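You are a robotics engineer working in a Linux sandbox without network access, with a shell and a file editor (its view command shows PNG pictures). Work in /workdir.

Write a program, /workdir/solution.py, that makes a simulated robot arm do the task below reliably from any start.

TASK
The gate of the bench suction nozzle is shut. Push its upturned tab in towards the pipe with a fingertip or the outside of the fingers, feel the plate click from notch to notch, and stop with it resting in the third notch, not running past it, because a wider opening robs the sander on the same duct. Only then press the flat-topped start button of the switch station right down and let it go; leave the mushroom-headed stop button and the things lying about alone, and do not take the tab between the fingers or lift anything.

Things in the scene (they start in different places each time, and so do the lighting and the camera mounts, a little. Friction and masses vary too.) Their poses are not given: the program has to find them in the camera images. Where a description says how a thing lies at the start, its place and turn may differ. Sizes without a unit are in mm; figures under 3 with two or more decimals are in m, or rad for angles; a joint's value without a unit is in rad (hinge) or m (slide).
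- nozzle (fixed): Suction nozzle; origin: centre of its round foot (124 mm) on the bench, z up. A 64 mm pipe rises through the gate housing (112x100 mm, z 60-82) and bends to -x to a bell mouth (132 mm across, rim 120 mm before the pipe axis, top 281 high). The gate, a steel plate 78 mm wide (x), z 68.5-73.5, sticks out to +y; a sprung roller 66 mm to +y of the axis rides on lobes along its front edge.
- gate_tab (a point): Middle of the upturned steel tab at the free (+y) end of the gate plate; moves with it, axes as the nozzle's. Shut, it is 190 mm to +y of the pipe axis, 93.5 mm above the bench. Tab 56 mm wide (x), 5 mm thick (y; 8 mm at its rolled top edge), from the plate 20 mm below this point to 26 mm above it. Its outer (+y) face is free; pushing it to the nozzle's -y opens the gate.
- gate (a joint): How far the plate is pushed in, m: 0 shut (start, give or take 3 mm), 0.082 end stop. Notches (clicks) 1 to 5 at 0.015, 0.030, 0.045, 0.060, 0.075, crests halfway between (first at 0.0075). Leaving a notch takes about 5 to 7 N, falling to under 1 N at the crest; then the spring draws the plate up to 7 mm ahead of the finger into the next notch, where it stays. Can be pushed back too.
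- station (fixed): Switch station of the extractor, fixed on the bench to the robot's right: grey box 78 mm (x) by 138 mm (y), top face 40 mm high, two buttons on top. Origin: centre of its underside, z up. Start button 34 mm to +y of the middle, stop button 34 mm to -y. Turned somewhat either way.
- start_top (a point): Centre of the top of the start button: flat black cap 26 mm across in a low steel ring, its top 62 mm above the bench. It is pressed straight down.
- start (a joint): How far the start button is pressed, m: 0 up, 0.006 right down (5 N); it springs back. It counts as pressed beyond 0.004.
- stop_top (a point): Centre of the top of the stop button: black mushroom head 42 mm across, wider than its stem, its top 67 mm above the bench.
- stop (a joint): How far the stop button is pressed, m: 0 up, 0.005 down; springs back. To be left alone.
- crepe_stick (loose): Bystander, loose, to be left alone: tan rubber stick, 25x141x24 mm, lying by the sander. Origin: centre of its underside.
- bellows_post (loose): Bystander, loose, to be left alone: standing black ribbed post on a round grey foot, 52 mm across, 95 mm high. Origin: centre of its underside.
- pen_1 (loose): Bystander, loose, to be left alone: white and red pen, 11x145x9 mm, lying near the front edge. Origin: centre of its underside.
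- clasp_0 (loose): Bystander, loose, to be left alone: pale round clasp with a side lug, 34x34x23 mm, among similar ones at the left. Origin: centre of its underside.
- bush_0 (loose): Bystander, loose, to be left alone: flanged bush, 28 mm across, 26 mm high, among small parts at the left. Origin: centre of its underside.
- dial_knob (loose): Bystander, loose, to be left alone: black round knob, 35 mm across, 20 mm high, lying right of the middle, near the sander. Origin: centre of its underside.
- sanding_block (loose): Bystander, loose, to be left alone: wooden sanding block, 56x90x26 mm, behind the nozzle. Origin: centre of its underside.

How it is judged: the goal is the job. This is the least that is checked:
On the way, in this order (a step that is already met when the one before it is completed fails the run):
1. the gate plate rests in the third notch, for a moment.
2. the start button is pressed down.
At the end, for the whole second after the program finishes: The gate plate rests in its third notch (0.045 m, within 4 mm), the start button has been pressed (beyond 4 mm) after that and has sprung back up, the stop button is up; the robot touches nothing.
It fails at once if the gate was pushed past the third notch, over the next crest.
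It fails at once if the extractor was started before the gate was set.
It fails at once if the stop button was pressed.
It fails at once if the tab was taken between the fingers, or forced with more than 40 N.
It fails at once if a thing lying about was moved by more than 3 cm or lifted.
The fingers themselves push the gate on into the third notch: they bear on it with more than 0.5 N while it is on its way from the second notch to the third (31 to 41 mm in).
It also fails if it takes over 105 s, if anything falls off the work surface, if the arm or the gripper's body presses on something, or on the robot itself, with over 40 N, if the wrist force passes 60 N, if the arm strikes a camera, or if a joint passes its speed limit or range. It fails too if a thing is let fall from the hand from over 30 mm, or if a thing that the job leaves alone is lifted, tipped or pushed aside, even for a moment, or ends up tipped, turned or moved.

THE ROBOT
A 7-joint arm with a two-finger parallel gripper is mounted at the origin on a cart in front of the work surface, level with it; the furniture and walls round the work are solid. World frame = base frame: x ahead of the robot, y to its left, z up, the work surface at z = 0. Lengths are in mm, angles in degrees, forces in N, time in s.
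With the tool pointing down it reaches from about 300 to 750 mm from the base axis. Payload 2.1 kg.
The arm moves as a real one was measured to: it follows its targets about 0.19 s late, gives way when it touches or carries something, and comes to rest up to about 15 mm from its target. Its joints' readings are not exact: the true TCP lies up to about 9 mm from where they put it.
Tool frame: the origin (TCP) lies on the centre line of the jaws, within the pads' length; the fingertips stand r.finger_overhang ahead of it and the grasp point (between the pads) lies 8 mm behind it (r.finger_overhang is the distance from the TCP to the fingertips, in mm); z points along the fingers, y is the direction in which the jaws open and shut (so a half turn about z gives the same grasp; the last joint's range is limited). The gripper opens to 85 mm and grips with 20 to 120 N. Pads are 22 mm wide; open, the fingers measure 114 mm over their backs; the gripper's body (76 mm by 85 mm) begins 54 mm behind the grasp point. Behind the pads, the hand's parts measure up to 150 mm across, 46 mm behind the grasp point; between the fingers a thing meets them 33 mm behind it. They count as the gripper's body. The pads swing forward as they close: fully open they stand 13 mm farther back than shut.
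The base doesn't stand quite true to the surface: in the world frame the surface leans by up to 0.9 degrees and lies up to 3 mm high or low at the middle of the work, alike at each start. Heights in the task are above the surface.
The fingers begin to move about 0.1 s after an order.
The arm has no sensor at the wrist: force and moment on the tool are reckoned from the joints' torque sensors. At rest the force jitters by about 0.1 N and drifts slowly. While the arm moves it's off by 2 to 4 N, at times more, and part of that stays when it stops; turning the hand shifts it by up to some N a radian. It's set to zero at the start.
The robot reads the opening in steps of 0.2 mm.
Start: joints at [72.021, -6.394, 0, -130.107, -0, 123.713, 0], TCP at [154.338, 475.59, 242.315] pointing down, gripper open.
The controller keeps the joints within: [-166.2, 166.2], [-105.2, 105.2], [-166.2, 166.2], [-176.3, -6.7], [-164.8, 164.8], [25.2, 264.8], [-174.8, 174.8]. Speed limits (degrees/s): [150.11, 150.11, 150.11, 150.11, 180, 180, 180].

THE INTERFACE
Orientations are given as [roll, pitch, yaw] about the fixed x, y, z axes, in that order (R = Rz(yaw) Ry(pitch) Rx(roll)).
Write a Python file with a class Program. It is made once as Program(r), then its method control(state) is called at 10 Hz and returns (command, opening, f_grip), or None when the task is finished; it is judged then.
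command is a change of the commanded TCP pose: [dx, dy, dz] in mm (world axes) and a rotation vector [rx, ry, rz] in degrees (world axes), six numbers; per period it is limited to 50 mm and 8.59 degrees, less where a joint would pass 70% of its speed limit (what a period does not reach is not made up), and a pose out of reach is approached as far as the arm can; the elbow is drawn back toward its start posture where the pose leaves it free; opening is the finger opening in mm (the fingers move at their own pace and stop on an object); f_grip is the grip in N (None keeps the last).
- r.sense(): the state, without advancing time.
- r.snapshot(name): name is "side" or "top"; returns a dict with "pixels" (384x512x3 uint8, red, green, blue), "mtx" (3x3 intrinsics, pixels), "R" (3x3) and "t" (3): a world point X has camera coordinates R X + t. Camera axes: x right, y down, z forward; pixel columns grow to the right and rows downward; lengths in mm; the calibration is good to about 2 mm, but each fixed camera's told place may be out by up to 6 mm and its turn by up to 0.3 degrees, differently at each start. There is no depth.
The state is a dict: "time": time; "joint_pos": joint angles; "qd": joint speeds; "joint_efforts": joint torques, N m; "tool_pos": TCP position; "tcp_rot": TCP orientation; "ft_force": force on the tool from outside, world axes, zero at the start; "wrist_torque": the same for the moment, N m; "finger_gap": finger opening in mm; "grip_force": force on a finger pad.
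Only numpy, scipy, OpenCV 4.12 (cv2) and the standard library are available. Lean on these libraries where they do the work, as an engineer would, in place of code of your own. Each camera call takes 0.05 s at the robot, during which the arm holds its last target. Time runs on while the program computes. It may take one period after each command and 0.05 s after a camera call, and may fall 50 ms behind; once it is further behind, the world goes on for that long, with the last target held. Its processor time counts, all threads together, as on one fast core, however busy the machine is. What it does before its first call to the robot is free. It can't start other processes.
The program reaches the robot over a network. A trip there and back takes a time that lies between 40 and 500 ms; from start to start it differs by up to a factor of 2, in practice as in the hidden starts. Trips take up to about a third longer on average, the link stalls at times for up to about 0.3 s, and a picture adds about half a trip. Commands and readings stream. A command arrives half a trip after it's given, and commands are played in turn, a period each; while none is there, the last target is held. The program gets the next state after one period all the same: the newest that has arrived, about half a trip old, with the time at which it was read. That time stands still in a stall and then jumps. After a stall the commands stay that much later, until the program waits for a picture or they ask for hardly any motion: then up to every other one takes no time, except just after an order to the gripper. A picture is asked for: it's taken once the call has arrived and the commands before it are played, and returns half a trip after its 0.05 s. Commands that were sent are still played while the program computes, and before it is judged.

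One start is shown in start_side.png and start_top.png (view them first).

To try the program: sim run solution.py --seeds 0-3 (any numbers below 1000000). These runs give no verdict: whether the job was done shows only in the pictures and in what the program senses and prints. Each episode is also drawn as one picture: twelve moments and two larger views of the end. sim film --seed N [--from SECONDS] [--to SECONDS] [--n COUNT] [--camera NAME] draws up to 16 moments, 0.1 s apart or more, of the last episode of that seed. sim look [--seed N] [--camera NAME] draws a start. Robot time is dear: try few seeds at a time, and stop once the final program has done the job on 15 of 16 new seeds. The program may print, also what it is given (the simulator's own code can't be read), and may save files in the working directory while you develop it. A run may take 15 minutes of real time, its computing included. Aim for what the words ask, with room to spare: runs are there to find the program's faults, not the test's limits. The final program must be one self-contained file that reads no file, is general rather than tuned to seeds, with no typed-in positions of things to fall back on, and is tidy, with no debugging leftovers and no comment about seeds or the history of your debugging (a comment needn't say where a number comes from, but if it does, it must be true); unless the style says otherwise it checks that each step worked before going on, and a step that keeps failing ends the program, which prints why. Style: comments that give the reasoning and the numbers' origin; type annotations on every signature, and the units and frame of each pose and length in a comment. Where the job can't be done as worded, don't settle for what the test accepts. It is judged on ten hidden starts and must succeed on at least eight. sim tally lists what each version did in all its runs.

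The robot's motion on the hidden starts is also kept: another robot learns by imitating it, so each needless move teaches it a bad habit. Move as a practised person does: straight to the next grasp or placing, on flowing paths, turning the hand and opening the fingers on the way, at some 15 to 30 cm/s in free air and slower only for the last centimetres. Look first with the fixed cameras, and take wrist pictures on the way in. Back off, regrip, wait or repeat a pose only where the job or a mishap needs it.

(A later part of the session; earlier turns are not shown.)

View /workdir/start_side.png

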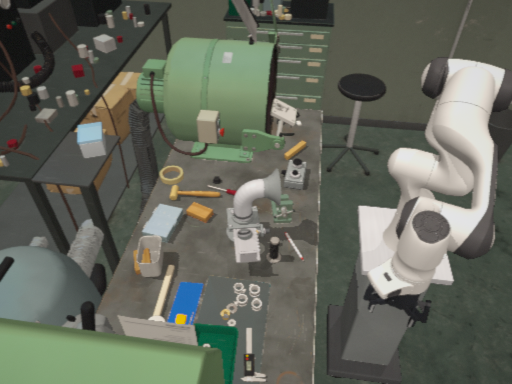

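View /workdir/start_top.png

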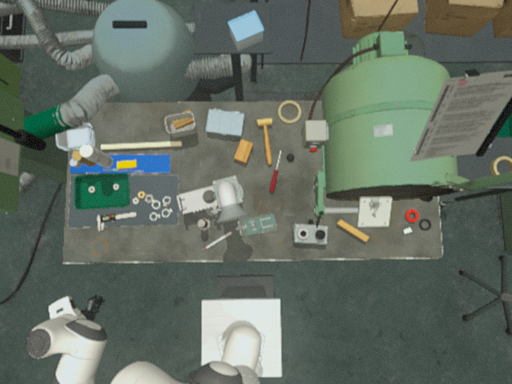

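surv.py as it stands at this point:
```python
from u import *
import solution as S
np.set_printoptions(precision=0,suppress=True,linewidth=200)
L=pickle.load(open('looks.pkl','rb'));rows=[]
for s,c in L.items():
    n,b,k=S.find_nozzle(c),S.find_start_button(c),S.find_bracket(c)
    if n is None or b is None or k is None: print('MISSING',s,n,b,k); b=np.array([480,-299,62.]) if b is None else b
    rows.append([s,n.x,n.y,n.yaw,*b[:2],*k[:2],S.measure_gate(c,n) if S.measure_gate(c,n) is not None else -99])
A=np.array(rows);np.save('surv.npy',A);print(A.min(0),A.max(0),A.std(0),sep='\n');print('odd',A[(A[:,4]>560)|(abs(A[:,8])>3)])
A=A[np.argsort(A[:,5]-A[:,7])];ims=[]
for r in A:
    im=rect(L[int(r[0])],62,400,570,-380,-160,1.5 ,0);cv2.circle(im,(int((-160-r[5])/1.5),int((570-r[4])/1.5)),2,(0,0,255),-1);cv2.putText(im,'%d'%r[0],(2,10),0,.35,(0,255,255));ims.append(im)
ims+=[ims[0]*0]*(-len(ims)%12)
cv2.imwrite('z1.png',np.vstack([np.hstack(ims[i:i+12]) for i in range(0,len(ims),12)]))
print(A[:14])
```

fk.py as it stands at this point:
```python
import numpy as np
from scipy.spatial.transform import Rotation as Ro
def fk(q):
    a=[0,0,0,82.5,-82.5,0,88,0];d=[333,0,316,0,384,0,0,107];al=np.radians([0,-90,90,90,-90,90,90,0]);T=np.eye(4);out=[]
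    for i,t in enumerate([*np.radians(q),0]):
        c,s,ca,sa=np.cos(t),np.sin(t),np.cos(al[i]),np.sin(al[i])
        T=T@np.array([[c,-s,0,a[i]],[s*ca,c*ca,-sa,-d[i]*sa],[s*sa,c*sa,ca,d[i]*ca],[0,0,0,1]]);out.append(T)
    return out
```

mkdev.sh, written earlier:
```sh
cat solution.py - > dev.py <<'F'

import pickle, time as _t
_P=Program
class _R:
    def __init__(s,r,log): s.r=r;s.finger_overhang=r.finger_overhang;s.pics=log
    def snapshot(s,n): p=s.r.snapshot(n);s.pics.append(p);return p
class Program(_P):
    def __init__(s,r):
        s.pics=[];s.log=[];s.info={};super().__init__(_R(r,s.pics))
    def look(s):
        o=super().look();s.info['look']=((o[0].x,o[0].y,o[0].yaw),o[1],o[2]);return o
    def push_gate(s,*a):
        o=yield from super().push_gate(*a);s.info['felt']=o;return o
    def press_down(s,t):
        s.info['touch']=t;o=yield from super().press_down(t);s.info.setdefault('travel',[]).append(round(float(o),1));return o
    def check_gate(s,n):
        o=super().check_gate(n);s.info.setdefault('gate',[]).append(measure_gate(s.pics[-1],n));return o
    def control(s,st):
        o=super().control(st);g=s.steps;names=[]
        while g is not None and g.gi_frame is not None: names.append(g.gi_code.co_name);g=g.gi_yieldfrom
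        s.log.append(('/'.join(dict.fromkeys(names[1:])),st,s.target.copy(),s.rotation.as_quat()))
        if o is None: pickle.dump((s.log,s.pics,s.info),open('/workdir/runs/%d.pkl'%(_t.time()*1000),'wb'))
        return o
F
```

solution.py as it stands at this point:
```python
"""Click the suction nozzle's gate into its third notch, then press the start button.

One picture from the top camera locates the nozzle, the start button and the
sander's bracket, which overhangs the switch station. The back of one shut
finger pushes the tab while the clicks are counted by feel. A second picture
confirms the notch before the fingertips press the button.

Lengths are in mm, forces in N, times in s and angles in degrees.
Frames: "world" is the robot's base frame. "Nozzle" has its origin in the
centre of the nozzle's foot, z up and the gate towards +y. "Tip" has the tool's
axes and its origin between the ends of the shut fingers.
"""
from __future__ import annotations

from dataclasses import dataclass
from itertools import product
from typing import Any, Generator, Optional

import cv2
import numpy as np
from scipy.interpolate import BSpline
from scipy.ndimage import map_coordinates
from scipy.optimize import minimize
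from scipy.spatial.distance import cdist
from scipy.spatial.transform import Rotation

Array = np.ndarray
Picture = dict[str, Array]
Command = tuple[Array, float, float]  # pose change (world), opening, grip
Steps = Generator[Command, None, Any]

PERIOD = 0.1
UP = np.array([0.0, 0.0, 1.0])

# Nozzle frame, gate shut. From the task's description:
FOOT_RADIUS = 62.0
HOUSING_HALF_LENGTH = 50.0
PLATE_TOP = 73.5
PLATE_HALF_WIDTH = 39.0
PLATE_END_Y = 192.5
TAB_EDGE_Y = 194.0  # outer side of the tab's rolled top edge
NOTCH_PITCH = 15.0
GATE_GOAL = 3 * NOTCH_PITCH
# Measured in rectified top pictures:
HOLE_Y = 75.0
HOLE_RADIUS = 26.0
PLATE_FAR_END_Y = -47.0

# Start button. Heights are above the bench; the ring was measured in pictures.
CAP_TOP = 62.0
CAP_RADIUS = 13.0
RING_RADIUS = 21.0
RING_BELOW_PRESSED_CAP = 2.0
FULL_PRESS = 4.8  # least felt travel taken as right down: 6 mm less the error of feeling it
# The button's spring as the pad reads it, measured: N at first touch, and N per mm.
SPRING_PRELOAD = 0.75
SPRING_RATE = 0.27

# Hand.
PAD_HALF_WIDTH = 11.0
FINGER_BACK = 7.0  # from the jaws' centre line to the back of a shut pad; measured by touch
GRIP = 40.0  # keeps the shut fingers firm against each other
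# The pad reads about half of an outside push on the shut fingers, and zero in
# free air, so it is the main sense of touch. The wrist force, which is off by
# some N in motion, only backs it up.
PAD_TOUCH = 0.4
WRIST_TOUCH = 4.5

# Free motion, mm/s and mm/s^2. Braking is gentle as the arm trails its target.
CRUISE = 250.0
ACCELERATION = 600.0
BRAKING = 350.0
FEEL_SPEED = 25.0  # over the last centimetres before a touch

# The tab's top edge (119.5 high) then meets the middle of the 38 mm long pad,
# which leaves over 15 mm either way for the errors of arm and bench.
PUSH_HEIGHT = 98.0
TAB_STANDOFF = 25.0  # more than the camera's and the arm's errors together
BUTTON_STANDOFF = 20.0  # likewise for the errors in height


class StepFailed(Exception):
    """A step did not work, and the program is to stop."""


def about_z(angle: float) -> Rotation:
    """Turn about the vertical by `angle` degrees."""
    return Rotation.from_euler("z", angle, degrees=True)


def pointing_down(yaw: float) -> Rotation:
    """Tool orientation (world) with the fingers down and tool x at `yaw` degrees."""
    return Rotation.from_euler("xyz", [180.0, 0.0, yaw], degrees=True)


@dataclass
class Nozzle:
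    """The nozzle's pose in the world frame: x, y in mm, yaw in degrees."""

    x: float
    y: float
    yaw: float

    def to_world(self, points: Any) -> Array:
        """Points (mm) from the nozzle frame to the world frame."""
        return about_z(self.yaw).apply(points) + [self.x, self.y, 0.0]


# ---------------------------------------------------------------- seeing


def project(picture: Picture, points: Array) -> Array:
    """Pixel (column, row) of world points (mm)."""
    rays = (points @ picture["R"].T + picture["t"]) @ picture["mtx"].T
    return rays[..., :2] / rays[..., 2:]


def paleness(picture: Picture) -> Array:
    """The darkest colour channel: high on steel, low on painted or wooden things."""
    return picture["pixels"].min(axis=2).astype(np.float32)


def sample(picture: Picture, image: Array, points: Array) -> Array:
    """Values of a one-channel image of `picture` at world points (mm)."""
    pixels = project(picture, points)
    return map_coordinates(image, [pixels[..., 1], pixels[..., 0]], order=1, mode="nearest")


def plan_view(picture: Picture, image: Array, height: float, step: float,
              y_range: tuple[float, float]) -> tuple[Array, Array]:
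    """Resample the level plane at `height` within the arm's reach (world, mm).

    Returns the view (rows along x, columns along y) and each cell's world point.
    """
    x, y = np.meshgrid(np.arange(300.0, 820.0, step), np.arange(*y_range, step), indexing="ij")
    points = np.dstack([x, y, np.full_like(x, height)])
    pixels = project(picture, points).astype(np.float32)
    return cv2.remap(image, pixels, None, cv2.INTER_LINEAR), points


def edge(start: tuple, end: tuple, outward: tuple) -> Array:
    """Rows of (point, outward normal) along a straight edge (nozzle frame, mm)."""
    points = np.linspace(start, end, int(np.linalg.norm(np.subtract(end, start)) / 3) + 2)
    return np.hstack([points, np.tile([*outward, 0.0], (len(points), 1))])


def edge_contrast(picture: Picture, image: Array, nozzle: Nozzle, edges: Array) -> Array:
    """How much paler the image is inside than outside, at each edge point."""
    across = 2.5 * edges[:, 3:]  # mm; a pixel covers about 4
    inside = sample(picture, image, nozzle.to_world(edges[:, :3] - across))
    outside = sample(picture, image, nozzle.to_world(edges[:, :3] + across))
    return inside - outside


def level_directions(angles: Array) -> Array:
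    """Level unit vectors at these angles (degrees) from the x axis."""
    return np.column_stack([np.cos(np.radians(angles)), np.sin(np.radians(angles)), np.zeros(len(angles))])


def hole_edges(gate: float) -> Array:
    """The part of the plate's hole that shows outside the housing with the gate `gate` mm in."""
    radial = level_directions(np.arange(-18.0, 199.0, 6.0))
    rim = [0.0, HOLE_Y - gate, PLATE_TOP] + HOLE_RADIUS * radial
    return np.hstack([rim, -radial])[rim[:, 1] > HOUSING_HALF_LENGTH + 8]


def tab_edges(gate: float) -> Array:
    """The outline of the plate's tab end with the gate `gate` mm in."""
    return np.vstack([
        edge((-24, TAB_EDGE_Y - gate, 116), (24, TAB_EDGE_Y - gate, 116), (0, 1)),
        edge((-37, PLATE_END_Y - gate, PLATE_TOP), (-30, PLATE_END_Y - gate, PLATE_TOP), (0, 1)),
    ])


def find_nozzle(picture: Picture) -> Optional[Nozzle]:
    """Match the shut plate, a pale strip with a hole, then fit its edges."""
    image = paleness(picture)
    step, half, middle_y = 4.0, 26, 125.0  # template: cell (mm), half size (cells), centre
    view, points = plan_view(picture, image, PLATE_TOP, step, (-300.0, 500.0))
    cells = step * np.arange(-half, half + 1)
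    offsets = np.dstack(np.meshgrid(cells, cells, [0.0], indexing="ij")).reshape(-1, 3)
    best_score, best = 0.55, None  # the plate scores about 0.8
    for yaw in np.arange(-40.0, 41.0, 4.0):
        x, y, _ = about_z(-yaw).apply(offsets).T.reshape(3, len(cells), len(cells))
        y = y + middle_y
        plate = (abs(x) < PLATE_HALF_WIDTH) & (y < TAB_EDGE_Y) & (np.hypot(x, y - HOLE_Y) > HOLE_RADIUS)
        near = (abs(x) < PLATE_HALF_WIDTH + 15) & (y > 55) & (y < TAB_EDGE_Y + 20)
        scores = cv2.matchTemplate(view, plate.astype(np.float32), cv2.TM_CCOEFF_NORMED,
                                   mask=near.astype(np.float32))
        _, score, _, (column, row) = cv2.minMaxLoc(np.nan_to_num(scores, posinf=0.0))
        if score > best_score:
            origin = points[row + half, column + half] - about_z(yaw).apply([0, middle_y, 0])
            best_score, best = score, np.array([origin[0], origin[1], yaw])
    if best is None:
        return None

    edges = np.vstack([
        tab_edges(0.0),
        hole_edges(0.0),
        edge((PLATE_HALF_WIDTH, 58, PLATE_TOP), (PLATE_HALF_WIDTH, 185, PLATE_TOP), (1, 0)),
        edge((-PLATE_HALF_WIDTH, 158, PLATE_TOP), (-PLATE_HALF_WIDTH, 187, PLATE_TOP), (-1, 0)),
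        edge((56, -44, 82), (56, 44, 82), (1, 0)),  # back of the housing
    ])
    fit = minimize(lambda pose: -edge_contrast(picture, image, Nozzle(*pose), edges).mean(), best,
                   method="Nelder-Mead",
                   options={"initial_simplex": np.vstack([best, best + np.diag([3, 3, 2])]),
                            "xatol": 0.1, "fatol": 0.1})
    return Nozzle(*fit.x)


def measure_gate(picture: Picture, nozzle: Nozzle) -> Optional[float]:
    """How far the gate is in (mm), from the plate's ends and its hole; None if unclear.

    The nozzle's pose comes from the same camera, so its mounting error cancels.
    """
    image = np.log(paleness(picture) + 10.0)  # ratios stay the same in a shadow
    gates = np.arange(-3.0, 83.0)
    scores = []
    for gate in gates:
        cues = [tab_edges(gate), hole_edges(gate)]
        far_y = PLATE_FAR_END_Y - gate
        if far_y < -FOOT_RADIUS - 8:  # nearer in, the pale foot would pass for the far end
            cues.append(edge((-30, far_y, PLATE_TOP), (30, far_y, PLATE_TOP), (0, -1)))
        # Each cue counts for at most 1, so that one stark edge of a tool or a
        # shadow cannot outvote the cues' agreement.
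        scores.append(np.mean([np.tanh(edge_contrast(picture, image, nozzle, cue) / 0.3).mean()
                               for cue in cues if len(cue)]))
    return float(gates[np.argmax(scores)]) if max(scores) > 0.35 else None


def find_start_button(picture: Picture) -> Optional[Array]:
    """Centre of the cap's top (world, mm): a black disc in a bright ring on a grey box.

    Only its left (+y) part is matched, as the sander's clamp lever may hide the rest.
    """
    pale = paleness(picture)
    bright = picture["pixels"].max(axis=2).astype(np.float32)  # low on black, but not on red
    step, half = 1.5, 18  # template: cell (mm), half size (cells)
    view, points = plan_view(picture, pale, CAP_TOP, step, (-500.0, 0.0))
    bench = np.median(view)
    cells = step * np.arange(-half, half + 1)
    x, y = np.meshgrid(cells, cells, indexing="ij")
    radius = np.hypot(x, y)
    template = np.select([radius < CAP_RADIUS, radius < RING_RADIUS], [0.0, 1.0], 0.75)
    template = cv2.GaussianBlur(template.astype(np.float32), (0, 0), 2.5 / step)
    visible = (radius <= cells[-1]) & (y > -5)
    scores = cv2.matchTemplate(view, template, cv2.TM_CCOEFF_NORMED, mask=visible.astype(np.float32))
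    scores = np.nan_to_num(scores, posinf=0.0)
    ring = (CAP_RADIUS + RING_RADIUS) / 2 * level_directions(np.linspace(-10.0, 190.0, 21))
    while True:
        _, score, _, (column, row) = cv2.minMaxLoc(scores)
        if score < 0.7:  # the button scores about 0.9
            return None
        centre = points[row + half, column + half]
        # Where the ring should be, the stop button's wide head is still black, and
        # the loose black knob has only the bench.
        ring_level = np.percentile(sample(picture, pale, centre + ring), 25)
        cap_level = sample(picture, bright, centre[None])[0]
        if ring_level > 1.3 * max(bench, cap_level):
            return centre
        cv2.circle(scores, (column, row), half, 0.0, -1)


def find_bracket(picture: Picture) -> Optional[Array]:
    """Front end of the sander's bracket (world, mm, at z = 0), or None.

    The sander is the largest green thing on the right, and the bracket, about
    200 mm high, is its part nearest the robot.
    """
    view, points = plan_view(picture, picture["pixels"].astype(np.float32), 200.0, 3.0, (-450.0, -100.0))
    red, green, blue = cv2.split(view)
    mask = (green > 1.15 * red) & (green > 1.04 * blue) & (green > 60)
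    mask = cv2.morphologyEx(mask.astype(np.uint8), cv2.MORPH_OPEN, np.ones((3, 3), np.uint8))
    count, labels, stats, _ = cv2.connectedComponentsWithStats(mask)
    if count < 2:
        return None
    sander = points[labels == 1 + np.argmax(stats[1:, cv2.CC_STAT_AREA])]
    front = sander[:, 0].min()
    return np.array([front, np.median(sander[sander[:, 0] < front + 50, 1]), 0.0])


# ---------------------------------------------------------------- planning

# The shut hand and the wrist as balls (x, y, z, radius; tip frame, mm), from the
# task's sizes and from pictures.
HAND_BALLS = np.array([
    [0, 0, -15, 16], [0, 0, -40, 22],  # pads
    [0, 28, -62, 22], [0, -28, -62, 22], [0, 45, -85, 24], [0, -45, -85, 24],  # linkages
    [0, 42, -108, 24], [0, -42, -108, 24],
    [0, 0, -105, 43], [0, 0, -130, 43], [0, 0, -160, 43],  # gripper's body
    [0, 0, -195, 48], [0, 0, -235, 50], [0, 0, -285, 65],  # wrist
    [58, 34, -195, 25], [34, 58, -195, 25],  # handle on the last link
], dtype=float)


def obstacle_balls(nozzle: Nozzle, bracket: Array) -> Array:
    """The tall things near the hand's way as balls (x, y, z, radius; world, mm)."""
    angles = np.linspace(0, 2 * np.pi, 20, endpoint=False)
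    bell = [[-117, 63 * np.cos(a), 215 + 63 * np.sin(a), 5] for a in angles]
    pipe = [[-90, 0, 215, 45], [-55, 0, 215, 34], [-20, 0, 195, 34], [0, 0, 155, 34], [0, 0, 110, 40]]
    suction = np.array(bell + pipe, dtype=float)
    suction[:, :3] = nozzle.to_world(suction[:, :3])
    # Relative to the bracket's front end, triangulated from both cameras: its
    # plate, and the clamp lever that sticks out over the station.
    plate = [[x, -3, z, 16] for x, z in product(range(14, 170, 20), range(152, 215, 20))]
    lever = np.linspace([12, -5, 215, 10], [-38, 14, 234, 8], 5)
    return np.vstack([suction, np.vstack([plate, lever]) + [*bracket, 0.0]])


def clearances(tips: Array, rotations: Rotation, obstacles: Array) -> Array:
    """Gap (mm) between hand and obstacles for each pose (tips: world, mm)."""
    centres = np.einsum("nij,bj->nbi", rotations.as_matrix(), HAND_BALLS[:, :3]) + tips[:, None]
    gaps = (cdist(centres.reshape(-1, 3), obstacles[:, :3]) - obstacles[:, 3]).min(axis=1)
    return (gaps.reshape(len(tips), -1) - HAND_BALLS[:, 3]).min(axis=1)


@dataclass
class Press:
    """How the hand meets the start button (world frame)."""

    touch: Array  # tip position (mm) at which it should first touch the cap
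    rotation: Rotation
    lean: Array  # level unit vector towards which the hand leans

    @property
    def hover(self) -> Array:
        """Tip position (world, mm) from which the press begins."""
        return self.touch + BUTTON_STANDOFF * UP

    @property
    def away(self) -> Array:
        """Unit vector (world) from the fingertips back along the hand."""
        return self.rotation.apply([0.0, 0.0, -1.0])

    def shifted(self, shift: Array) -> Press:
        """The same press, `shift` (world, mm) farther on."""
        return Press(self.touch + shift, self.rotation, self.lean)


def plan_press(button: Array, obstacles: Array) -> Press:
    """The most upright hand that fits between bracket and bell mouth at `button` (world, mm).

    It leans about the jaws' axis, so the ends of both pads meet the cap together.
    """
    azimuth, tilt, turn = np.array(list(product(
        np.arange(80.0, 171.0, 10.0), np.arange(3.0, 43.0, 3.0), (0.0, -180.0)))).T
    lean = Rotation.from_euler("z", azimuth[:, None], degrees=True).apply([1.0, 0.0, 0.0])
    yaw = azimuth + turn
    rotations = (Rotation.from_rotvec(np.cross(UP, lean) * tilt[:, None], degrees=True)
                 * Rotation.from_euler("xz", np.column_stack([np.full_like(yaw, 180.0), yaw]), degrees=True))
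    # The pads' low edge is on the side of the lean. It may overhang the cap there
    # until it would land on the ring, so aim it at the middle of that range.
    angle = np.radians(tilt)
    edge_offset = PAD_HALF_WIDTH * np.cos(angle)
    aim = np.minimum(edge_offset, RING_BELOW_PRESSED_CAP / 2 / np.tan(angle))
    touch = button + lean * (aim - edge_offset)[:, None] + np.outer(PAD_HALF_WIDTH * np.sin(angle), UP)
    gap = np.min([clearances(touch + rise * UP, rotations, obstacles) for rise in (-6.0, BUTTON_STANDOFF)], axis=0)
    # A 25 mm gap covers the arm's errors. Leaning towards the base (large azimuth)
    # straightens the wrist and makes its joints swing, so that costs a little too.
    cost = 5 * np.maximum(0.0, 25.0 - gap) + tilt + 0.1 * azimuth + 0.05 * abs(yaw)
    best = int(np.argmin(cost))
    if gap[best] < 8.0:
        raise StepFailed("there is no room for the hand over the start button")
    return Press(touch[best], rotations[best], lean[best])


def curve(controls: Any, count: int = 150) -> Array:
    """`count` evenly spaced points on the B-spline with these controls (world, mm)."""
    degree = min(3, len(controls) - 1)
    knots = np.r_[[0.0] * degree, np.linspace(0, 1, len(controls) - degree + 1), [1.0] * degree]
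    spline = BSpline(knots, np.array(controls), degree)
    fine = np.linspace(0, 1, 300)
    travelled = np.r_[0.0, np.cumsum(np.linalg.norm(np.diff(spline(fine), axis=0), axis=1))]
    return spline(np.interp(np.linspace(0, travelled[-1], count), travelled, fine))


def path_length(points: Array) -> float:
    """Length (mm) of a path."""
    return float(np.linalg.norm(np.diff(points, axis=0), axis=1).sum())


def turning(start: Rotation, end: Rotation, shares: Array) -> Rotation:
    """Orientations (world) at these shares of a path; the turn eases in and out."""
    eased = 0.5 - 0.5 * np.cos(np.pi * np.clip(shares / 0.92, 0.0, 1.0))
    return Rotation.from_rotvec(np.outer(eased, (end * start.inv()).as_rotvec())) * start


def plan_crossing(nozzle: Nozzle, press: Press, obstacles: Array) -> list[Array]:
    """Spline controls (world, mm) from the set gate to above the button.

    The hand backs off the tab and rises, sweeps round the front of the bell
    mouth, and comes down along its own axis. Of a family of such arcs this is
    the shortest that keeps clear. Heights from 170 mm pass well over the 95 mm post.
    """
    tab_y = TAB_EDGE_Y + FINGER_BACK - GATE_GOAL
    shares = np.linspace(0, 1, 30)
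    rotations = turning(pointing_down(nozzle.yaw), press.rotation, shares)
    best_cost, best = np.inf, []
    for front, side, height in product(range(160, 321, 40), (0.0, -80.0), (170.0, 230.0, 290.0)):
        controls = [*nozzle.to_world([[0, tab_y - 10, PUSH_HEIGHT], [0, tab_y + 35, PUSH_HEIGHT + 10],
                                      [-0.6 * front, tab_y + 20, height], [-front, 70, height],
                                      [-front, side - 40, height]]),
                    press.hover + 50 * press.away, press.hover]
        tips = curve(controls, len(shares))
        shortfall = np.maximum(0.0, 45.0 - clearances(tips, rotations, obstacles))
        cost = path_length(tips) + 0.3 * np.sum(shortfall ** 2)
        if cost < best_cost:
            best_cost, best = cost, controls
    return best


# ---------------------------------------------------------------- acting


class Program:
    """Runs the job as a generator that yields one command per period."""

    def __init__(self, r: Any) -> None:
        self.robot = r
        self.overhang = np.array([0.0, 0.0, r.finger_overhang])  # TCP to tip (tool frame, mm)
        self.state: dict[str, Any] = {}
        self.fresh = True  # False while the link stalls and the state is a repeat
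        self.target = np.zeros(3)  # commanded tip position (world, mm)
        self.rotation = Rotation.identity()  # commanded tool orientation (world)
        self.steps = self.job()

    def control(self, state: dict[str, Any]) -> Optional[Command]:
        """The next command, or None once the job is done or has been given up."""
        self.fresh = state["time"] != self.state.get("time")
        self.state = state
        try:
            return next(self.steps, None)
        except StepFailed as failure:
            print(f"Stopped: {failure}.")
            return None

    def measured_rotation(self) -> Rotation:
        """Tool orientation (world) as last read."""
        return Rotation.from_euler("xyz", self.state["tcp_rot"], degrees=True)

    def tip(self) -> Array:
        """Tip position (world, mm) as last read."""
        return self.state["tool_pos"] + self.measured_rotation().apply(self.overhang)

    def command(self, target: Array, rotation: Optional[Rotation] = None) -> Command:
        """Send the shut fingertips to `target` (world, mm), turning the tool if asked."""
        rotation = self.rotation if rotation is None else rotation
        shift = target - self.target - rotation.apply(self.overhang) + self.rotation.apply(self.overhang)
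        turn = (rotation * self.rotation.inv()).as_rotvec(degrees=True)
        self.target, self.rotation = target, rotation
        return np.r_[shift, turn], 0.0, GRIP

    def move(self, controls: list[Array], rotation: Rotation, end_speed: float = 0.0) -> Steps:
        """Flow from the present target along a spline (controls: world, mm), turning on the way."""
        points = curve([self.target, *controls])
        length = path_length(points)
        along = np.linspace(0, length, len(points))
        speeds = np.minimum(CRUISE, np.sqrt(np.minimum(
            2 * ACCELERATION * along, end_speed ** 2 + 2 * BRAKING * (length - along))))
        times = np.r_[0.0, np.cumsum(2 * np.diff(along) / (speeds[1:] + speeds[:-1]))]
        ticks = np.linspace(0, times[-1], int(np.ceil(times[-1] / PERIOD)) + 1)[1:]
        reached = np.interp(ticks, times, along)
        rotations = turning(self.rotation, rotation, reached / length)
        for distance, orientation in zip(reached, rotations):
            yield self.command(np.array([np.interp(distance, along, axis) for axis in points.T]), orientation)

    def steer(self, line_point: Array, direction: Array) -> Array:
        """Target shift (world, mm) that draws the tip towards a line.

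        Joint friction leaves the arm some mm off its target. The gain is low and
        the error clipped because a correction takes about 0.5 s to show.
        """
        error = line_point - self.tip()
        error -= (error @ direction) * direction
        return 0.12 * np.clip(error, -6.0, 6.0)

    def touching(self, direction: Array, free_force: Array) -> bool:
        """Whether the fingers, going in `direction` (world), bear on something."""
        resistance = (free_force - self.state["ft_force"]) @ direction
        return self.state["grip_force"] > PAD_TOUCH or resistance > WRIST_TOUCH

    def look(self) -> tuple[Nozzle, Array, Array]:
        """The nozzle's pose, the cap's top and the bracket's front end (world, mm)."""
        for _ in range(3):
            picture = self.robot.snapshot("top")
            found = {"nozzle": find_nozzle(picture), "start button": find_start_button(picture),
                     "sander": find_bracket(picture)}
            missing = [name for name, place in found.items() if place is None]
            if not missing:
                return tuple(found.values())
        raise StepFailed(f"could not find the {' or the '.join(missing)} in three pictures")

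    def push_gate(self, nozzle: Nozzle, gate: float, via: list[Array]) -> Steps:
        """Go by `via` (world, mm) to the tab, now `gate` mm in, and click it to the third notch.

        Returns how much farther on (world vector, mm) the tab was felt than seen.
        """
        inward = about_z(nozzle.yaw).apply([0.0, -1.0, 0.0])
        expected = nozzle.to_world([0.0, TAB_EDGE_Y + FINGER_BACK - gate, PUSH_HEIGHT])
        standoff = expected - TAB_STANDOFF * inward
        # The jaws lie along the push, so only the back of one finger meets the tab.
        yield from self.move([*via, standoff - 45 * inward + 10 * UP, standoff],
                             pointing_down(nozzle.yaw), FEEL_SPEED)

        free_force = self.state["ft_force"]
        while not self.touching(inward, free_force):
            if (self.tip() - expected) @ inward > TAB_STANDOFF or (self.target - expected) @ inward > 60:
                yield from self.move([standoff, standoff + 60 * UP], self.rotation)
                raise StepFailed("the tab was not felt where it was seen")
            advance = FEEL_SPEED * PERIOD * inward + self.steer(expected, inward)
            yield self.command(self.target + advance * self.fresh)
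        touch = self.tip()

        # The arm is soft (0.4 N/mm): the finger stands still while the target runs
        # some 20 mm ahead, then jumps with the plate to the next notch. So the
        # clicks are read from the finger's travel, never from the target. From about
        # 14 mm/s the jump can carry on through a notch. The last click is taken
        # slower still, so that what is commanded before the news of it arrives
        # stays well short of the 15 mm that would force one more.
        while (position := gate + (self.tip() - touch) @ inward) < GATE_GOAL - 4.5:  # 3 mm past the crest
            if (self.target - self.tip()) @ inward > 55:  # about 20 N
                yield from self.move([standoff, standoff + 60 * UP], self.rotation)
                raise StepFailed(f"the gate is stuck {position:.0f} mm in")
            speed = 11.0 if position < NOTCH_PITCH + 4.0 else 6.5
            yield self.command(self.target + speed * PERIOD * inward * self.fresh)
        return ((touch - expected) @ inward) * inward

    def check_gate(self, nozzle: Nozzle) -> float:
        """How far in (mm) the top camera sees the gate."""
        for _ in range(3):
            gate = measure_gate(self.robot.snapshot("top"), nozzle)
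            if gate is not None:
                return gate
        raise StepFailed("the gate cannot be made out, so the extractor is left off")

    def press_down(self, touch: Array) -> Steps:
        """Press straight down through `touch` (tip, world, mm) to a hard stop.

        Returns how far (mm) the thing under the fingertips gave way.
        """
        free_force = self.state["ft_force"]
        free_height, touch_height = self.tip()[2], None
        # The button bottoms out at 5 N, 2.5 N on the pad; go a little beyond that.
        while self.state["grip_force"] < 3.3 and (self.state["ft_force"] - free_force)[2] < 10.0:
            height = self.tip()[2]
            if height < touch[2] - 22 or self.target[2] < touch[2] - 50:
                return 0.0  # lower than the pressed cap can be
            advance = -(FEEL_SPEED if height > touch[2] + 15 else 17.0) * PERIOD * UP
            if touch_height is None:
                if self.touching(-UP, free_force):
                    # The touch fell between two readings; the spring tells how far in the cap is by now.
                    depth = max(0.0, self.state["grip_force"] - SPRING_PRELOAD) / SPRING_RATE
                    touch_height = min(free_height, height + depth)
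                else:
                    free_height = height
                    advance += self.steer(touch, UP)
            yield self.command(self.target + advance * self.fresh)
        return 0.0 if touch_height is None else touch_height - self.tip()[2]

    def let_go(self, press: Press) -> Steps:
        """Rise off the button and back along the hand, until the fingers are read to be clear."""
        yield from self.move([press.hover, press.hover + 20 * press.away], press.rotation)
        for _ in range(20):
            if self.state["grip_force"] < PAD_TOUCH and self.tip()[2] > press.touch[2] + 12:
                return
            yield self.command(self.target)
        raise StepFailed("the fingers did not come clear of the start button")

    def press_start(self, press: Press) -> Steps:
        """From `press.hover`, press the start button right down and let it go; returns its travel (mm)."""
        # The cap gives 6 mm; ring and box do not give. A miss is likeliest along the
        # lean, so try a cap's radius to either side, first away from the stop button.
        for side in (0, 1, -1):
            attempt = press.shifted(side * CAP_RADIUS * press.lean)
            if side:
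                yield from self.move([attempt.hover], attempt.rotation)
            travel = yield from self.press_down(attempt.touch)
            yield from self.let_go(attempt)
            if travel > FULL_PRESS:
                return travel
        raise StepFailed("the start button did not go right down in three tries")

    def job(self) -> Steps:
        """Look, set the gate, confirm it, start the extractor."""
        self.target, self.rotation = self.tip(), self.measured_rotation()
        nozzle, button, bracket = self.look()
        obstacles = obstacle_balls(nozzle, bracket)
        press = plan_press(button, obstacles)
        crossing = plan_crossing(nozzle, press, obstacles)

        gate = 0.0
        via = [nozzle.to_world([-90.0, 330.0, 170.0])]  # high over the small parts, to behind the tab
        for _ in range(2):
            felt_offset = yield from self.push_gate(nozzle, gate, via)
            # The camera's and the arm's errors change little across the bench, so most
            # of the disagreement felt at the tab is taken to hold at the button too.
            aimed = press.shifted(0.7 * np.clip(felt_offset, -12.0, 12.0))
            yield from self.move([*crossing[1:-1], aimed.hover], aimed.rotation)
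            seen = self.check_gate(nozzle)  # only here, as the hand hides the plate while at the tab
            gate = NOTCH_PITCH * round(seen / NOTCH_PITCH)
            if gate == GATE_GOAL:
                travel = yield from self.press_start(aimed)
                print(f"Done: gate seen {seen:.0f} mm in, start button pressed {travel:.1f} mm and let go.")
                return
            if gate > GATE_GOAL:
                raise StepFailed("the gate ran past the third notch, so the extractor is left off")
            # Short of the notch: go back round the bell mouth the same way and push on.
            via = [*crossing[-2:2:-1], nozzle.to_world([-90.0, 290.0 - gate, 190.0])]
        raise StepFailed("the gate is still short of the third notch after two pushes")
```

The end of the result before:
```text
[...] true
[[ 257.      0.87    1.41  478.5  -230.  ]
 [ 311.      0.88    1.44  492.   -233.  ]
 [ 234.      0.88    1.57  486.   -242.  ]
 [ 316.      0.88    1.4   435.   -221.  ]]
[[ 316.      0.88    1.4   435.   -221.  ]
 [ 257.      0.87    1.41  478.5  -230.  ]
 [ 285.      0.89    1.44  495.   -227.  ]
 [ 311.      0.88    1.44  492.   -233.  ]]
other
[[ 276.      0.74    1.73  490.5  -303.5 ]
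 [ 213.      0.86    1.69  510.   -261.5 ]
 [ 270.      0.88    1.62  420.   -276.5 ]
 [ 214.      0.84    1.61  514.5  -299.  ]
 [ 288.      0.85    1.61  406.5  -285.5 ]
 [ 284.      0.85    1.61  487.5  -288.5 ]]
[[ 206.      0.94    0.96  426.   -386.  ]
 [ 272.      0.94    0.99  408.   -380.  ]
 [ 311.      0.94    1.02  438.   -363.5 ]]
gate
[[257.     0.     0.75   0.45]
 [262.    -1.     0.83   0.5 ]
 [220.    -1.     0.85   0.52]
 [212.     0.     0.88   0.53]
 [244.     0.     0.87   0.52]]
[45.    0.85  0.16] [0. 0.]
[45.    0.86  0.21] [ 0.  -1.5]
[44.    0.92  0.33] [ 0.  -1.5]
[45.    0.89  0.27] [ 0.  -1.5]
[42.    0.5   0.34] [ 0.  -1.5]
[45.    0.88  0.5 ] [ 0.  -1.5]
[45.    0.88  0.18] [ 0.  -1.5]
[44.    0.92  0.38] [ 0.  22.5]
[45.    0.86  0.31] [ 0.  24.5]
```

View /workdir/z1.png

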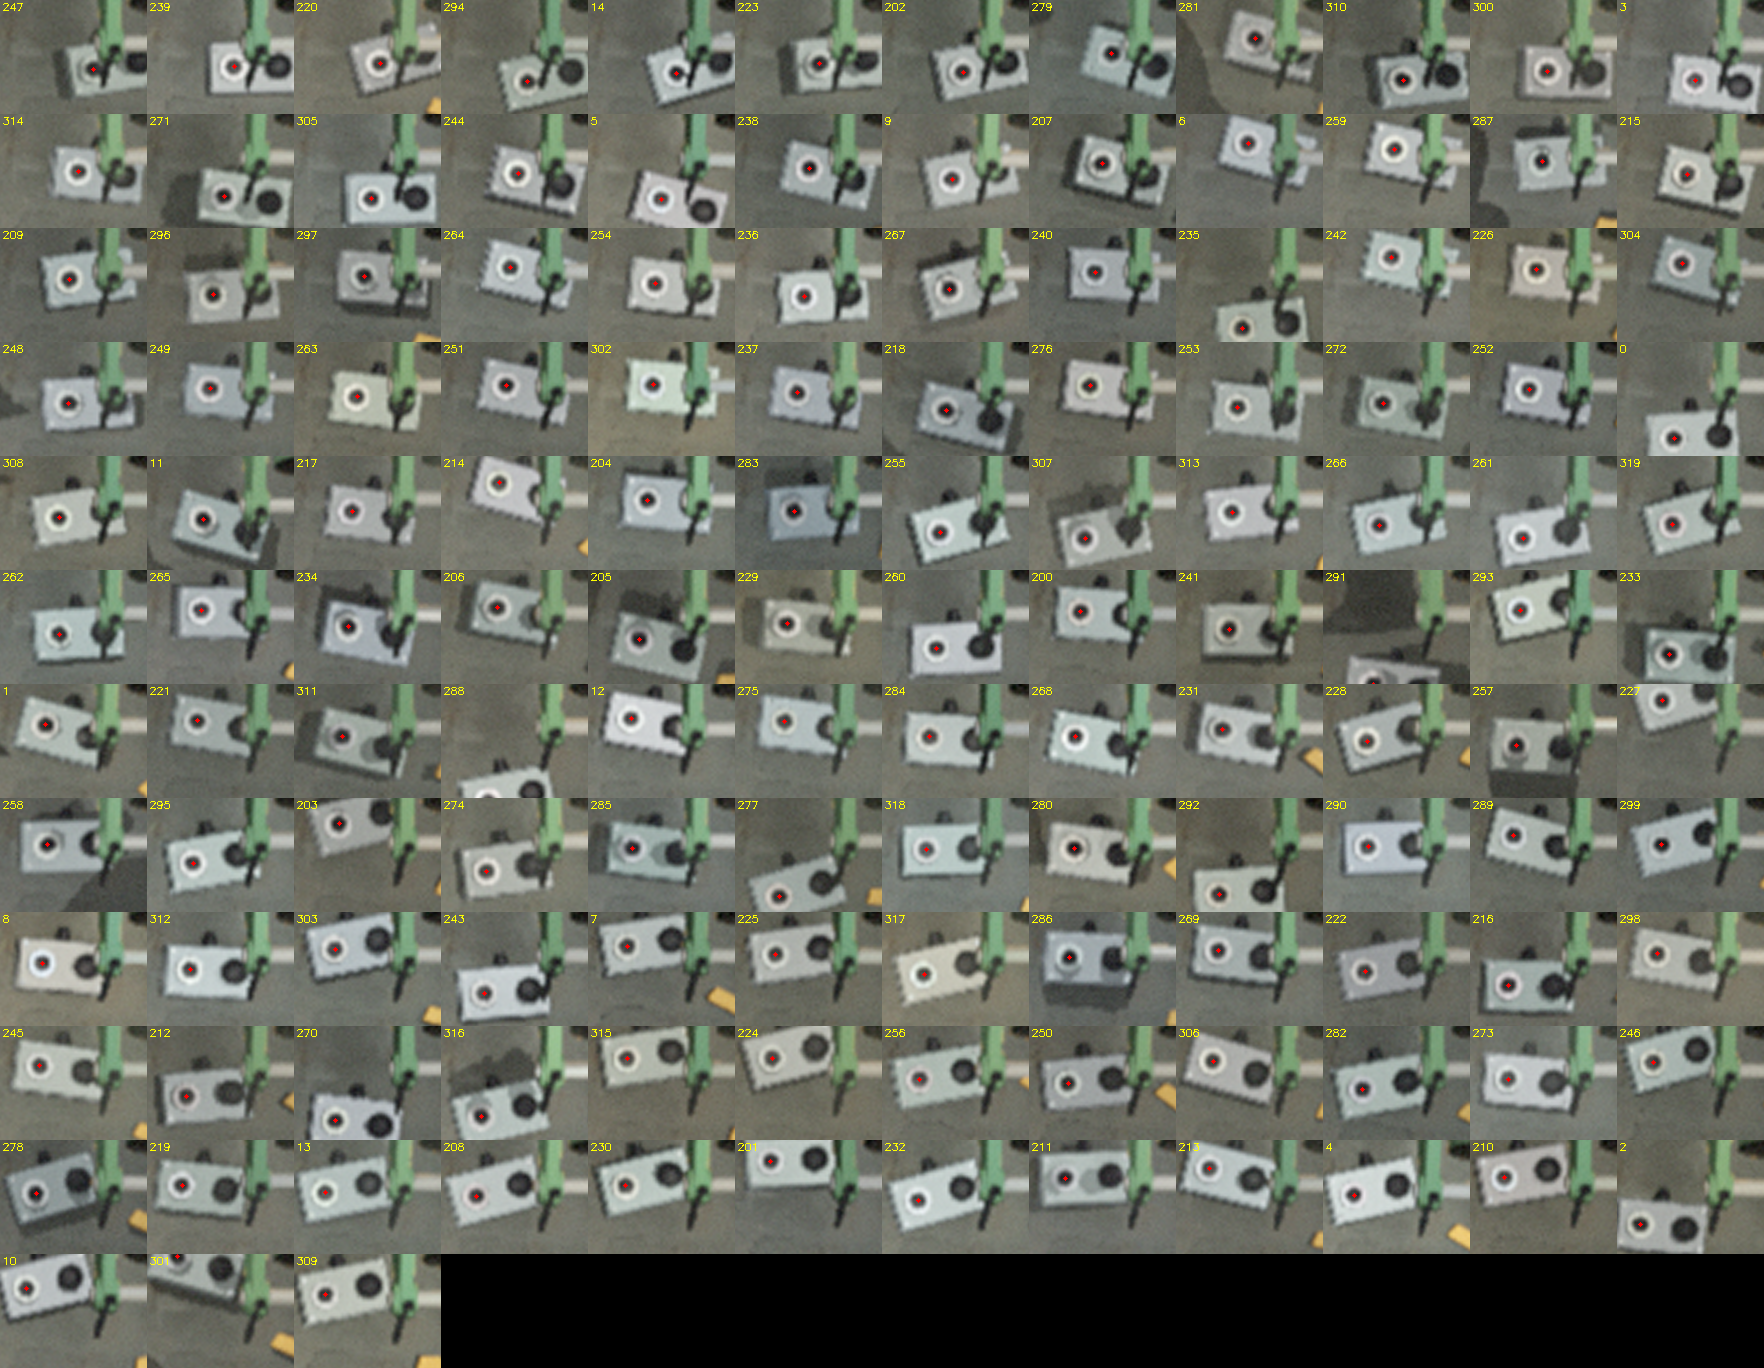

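```bash
cd /workdir; python3 - <<'E'
s=open('solution.py').read()
def rep(a,b):
    global s
    assert s.count(a)==1,a
    s=s.replace(a,b)
a=s.index("    ring = (CAP_RADIUS + RING_RADIUS)");b=s.index("def find_bracket")
s=s[:a]+'''    left = level_directions(np.linspace(0.0, 180.0, 19))
    buttons = []  # best match first
    while True:
        _, score, _, (column, row) = cv2.minMaxLoc(scores)
        if score < 0.75:  # the start button scores about 0.9
            break
        cv2.circle(scores, (column, row), half, 0.0, -1)
        centre = points[row + half, column + half]
        # A button is black, and what surrounds it is paler than the bench, which
        # rules out the loose knob. The bench close by shares any large shadow.
        cap = sample(picture, bright, centre[None])[0]
        ring = np.median(sample(picture, pale, centre + (CAP_RADIUS + RING_RADIUS) / 2 * left))
        near_bench = np.median(sample(picture, pale, centre + 65 * left))
        if ring > 1.3 * max(cap, min(bench, near_bench)):
            buttons.append(centre)
    # The stop button can match too, but it lies 68 mm to the start button's right.
    on_station = [centre for centre in buttons if np.linalg.norm(centre - buttons[0]) < 80]
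    return max(on_station, key=lambda centre: centre[1], default=None)


'''+s[b:]
rep("    return float(gates[np.argmax(scores)]) if max(scores) > 0.35 else None","    # In clear view the right place scores over 0.7 and wrong ones up to about 0.5.\n    return float(gates[np.argmax(scores)]) if max(scores) > 0.6 else None")
a=s.index("    def check_gate");b=s.index("    def press_down")
s=s[:a]+s[b:]
a=s.index("            seen = self.check_gate");b=s.index("            if gate > GATE_GOAL:")
s=s[:a]+'''            # The hand no longer hides the tab. Should the picture be unclear all the
            # same, the count of the clicks stands on its own.
            seen = measure_gate(self.robot.snapshot("top"), nozzle)
            gate = GATE_GOAL if seen is None else NOTCH_PITCH * round(seen / NOTCH_PITCH)
            if gate == GATE_GOAL:
                travel = yield from self.press_start(aimed)
                evidence = "by feel alone" if seen is None else f"and seen {seen:.0f} mm in"
                print(f"Done: gate set {evidence}; start button pressed {travel:.1f} mm and let go.")
                return
'''+s[b:]
rep("    [0, 0, -105, 43], [0, 0, -130, 43], [0, 0, -160, 43],  # gripper's body\n","    [24, 0, -87, 14], [-24, 0, -87, 14],  # gripper's body\n    [0, 0, -105, 43], [0, 0, -130, 43], [0, 0, -160, 43],\n")
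rep("    plate = [[x, -3, z, 16] for x, z in product(range(14, 170, 20), range(152, 215, 20))]\n","""    plate = [[x, -6, z, 14] for x in range(12, 170, 15)
             for z in np.linspace(np.interp(x, [60, 120], [149, 128]), 200, 5)]
    plate.append([26, 3, 163, 11])  # the end of the pivot bolt
""")
rep("[12, -5, 215, 10], [-38, 14, 234, 8]","[12, -5, 212, 10], [-38, 14, 228, 10]")
rep("np.arange(3.0, 43.0, 3.0)","np.arange(3.0, 58.0, 3.0)")
rep("BUTTON_STANDOFF = 20.0","BUTTON_STANDOFF = 16.0")
rep("self.tip()[2] > press.touch[2] + 12","self.tip()[2] > press.touch[2] + 10")
rep("height > touch[2] + 15","height > touch[2] + 12")
open('solution.py','w').write(s)
s=open('mkdev.sh').read()
a=s.index("    def check_gate");b=s.index("    def control")
open('mkdev.sh','w').write(s[:a]+s[b:])
E
cp surv.npy surv0.npy; python3 surv.py | head -4; python3 -c "
import numpy as np;print(abs(np.load('surv.npy')-np.load('surv0.npy')).max(0))"
cat > arm.py <<'E'
import numpy as np,sys,solution as S
from fk import *
from scipy.spatial.distance import cdist
np.set_printoptions(precision=0,suppress=True,linewidth=220)
Q0=np.array([72.021,-6.394,0,-130.107,0,123.713,0]);LO=np.array([-166.2,-105.2,-166.2,-176.3,-164.8,25.2,-174.8]);HI=np.array([166.2,105.2,166.2,-6.7,164.8,264.8,174.8])
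def ik(q,p,R,pull=.04):
    for it in range(3):
        T=fk(q);tip=T[-1][:3,3]+173.4*T[-1][:3,2]
        J=np.array([np.r_[np.cross(t[:3,2],tip-t[:3,3])/1000,t[:3,2]] for t in T[:7]]).T
        e=np.r_[(p-tip)/1000,Ro.from_matrix(R.as_matrix()@T[-1][:3,:3].T).as_rotvec()];Ji=J.T@np.linalg.inv(J@J.T+1e-5*np.eye(6))
        q=q+np.degrees(Ji@e)+(pull*(np.eye(7)-Ji@J)@(Q0-q) if it==0 else 0)
    return q
B5=np.array([[0,0,-220,62],[0,50,-180,55],[10,80,-140,28],[0,85,-100,28],[0,85,-60,35],[0,52,-9,55],[0,82,0,52]]);B6=np.array([[85,35,0,47],[85,0,0,47],[0,0,0,55],[85,-15,0,47]])
def balls(q):
    T=fk(q);return np.vstack([np.c_[B[:,:3]@T[i][:3,:3].T+T[i][:3,3],B[:,3]] for i,B in((4,B5),(5,B6))])
def run(n,b,k):
    ob=S.obstacle_balls(n,k);p=S.plan_press(b,ob);cr=S.plan_crossing(n,p,ob)
    class Rb: finger_overhang=11.
    P=S.Program(Rb());P.target=np.array([154.3,475.6,231.3]);P.rotation=S.pointing_down(72.021);q=Q0.copy();out=[]
    def go(g):
        nonlocal q
        for _ in g: q=ik(q,P.target,P.rotation);out.append((q,P.target,P.rotation.as_quat()))
    go(P.move(list(n.to_world([[-90,330,170],[0,271,108],[0,226,98]])),S.pointing_down(n.yaw)))
    go(P.command(n.to_world([0,y,98])) for y in np.linspace(226,156,60));i0=len(out)
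    go(P.move([*cr[1:-1],p.hover],p.rotation));go(P.command(p.touch+[0,0,z]) for z in np.linspace(16,-6,22));go(P.move([p.hover,p.hover+20*p.away],p.rotation))
    Q=np.array([o[0] for o in out]);tips=np.array([o[1] for o in out]);R=Ro.from_quat([o[2] for o in out]);cl=S.clearances(tips,R,ob)
    A=np.vstack([balls(q) for q in Q]);ca=(cdist(A[:,:3],ob[:,:3])-ob[:,3]-A[:,3:]).min()
    H=(np.einsum('nij,bj->nbi',R.as_matrix(),S.HAND_BALLS[:,:3])+tips[:,None]).reshape(-1,3);A=np.vstack([A,np.c_[H,np.tile(S.HAND_BALLS[:,3],len(tips))]])
    box=lambda lo,hi:(np.linalg.norm(A[:,:3]-np.clip(A[:,:3],lo,hi),axis=1)-A[:,3]).min()
    return [np.degrees(np.arccos(p.away[2])),np.degrees(np.arctan2(p.lean[1],p.lean[0])),p.rotation.as_euler('xyz',degrees=True)[2],cl.min(),cl[-28:].min(),ca,box([405,-150,0],[495,10,80]),box([370,0,0],[500,150,95]),box([565,-900,100],[1000,-318,550]),np.minimum(Q-LO,HI-Q).min(),abs(np.diff(Q,axis=0)).max()*10,S.path_length(tips[i0:])]
if __name__=='__main__':
    A=np.load('surv.npy');rows=[]
    for r in A: rows.append([*r[:6],*run(S.Nozzle(*r[1:4]),np.r_[r[4:6],62],np.r_[r[6:8],0])])
    M=np.array(rows);print('seed nx ny yaw bx by | tilt az yaw cl clpress clarm vise post drum jlim qd len');print(M.min(0),M.max(0),sep='\n')
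    for c,sg in((6,-1),(9,1),(11,1),(12,1),(15,1),(16,-1)): print(c);print(M[np.argsort(sg*M[:,c])[:5]])
E
OMP_NUM_THREADS=1 python3 arm.py
```

```text
[   0.  554.  -36.  -11.  394. -300.  465. -303.   -1.]
[ 319.  664.  114.   17.  567. -196.  480. -285.    0.]
[86. 22. 31.  8. 29. 23.  3.  3.  0.]
odd [[ 301.  647.    4.   15.  567. -206.  474. -297.    0.]]
[0. 0. 0. 0. 0. 0. 0. 0. 0.]
seed nx ny yaw bx by | tilt az yaw cl clpress clarm vise post drum jlim qd len
[   0.  554.  -36.  -11.  394. -300.    3.   80. -100.   24.   24.  -31.   24.   17.   48.  -12.   48.  657.]
[ 319.  664.  114.   17.  567. -196.   57.  160.  100.   46.   46.  107.   66.  139.  128.   46.  378.  887.]
6
[[ 247.  621.  -14.    5.  466. -300.   57.  160.  -20.   25.   25.  107.   63.   44.   91.  -12.  378.  759.]
 [ 220.  574.   13.    3.  476. -290.   57.  120.  -60.   24.   24.   53.   32.   48.   83.   -1.   86.  759.]
 [ 281.  637.    2.    2.  513. -280.   57.  120.  -60.   25.   25.   70.   26.   59.   56.   10.   96.  734.]
 [ 279.  598.   17.   -6.  490. -284.   57.  120.  -60.   25.   25.   61.   28.   68.   72.    5.   84.  790.]
 [ 223.  616.  -28.   -2.  476. -287.   54.  110.  -70.   25.   25.   41.   32.   50.   83.    3.   93.  778.]]
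9
[[ 240.  642.   66.    8.  504. -260.   30.   80.   80.   24.   24.   73.   56.  125.   59.   45.   49.  835.]
 [ 220.  574.   13.    3.  476. -290.   57.  120.  -60.   24.   24.   53.   32.   48.   83.   -1.   86.  759.]
 [ 214.  620.  -24.   15.  531. -248.   21.   80.   80.   24.   24.   -9.   66.   58.   58.   38.   65.  806.]
 [ 251.  618.   49.   -1.  506. -258.   27.   80.   80.   24.   24.   48.   60.  109.   58.   34.   51.  830.]
 [ 297.  582.  -20.   -2.  498. -266.   33.   80.   80.   24.   24.   -7.   55.   69.   59.   34.   61.  862.]]
11
[[ 242.  591.  -30.    6.  526. -263.   30.   80.   80.   25.   25.  -31.   64.   53.   51.   30.   73.  887.]
 [ 214.  620.  -24.   15.  531. -248.   21.   80.   80.   24.   24.   -9.   66.   58.   58.   38.   65.  806.]
 [ 265.  596.  -13.    9.  510. -242.   21.   80.   80.   28.   28.   -8.   59.   54.   67.   41.   61.  788.]
 [ 297.  582.  -20.   -2.  498. -266.   33.   80.   80.   24.   24.   -7.   55.   69.   59.   34.   61.  862.]
 [ 293.  630.  -14.   14.  510. -236.   15.   80. -100.   25.   25.   -2.   60.   40.   65.   16.   83.  712.]]
12
[[   2.  585.  -20.  -10.  444. -196.    3.   80.   80.   32.   32.   72.   24.   79.  116.   22.  195.  752.]
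 [ 281.  637.    2.    2.  513. -280.   57.  120.  -60.   25.   25.   70.   26.   59.   56.   10.   96.  734.]
 [ 279.  598.   17.   -6.  490. -284.   57.  120.  -60.   25.   25.   61.   28.   68.   72.    5.   84.  790.]
 [ 223.  616.  -28.   -2.  476. -287.   54.  110.  -70.   25.   25.   41.   32.   50.   83.    3.   93.  778.]
 [ 220.  574.   13.    3.  476. -290.   57.  120.  -60.   24.   24.   53.   32.   48.   83.   -1.   86.  759.]]
15
[[ 247.  621.  -14.    5.  466. -300.   57.  160.  -20.   25.   25.  107.   63.   44.   91.  -12.  378.  759.]
 [ 264.  596.  -13.   17.  512. -264.   48.  130.  -50.   25.   25.   56.   37.   23.   64.   -7.  258.  730.]
 [ 237.  586.  -18.   11.  495. -254.   36.  130.  -50.   25.   25.   49.   43.   27.   80.   -5.  107.  745.]
 [ 202.  597.  -34.    9.  462. -282.   39.  120.  -60.   25.   25.   66.   61.   33.   95.   -3.   82.  726.]
 [ 220.  574.   13.    3.  476. -290.   57.  120.  -60.   24.   24.   53.   32.   48.   83.   -1.   86.  759.]]
16
[[ 247.  621.  -14.    5.  466. -300.   57.  160.  -20.   25.   25.  107.   63.   44.   91.  -12.  378.  759.]
 [ 264.  596.  -13.   17.  512. -264.   48.  130.  -50.   25.   25.   56.   37.   23.   64.   -7.  258.  730.]
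 [ 285.  554.   35.   -2.  495. -227.    9.   80.   80.   25.   25.   40.   55.   58.   71.   20.  242.  826.]
 [ 222.  616.  -28.  -10.  482. -224.    3.   80.   80.   26.   26.   35.   52.   90.   70.   22.  238.  800.]
 [ 250.  596.   -8.   13.  484. -220.    3.   80.   80.   30.   30.   17.   47.   41.   72.   24.  238.  706.]]
```

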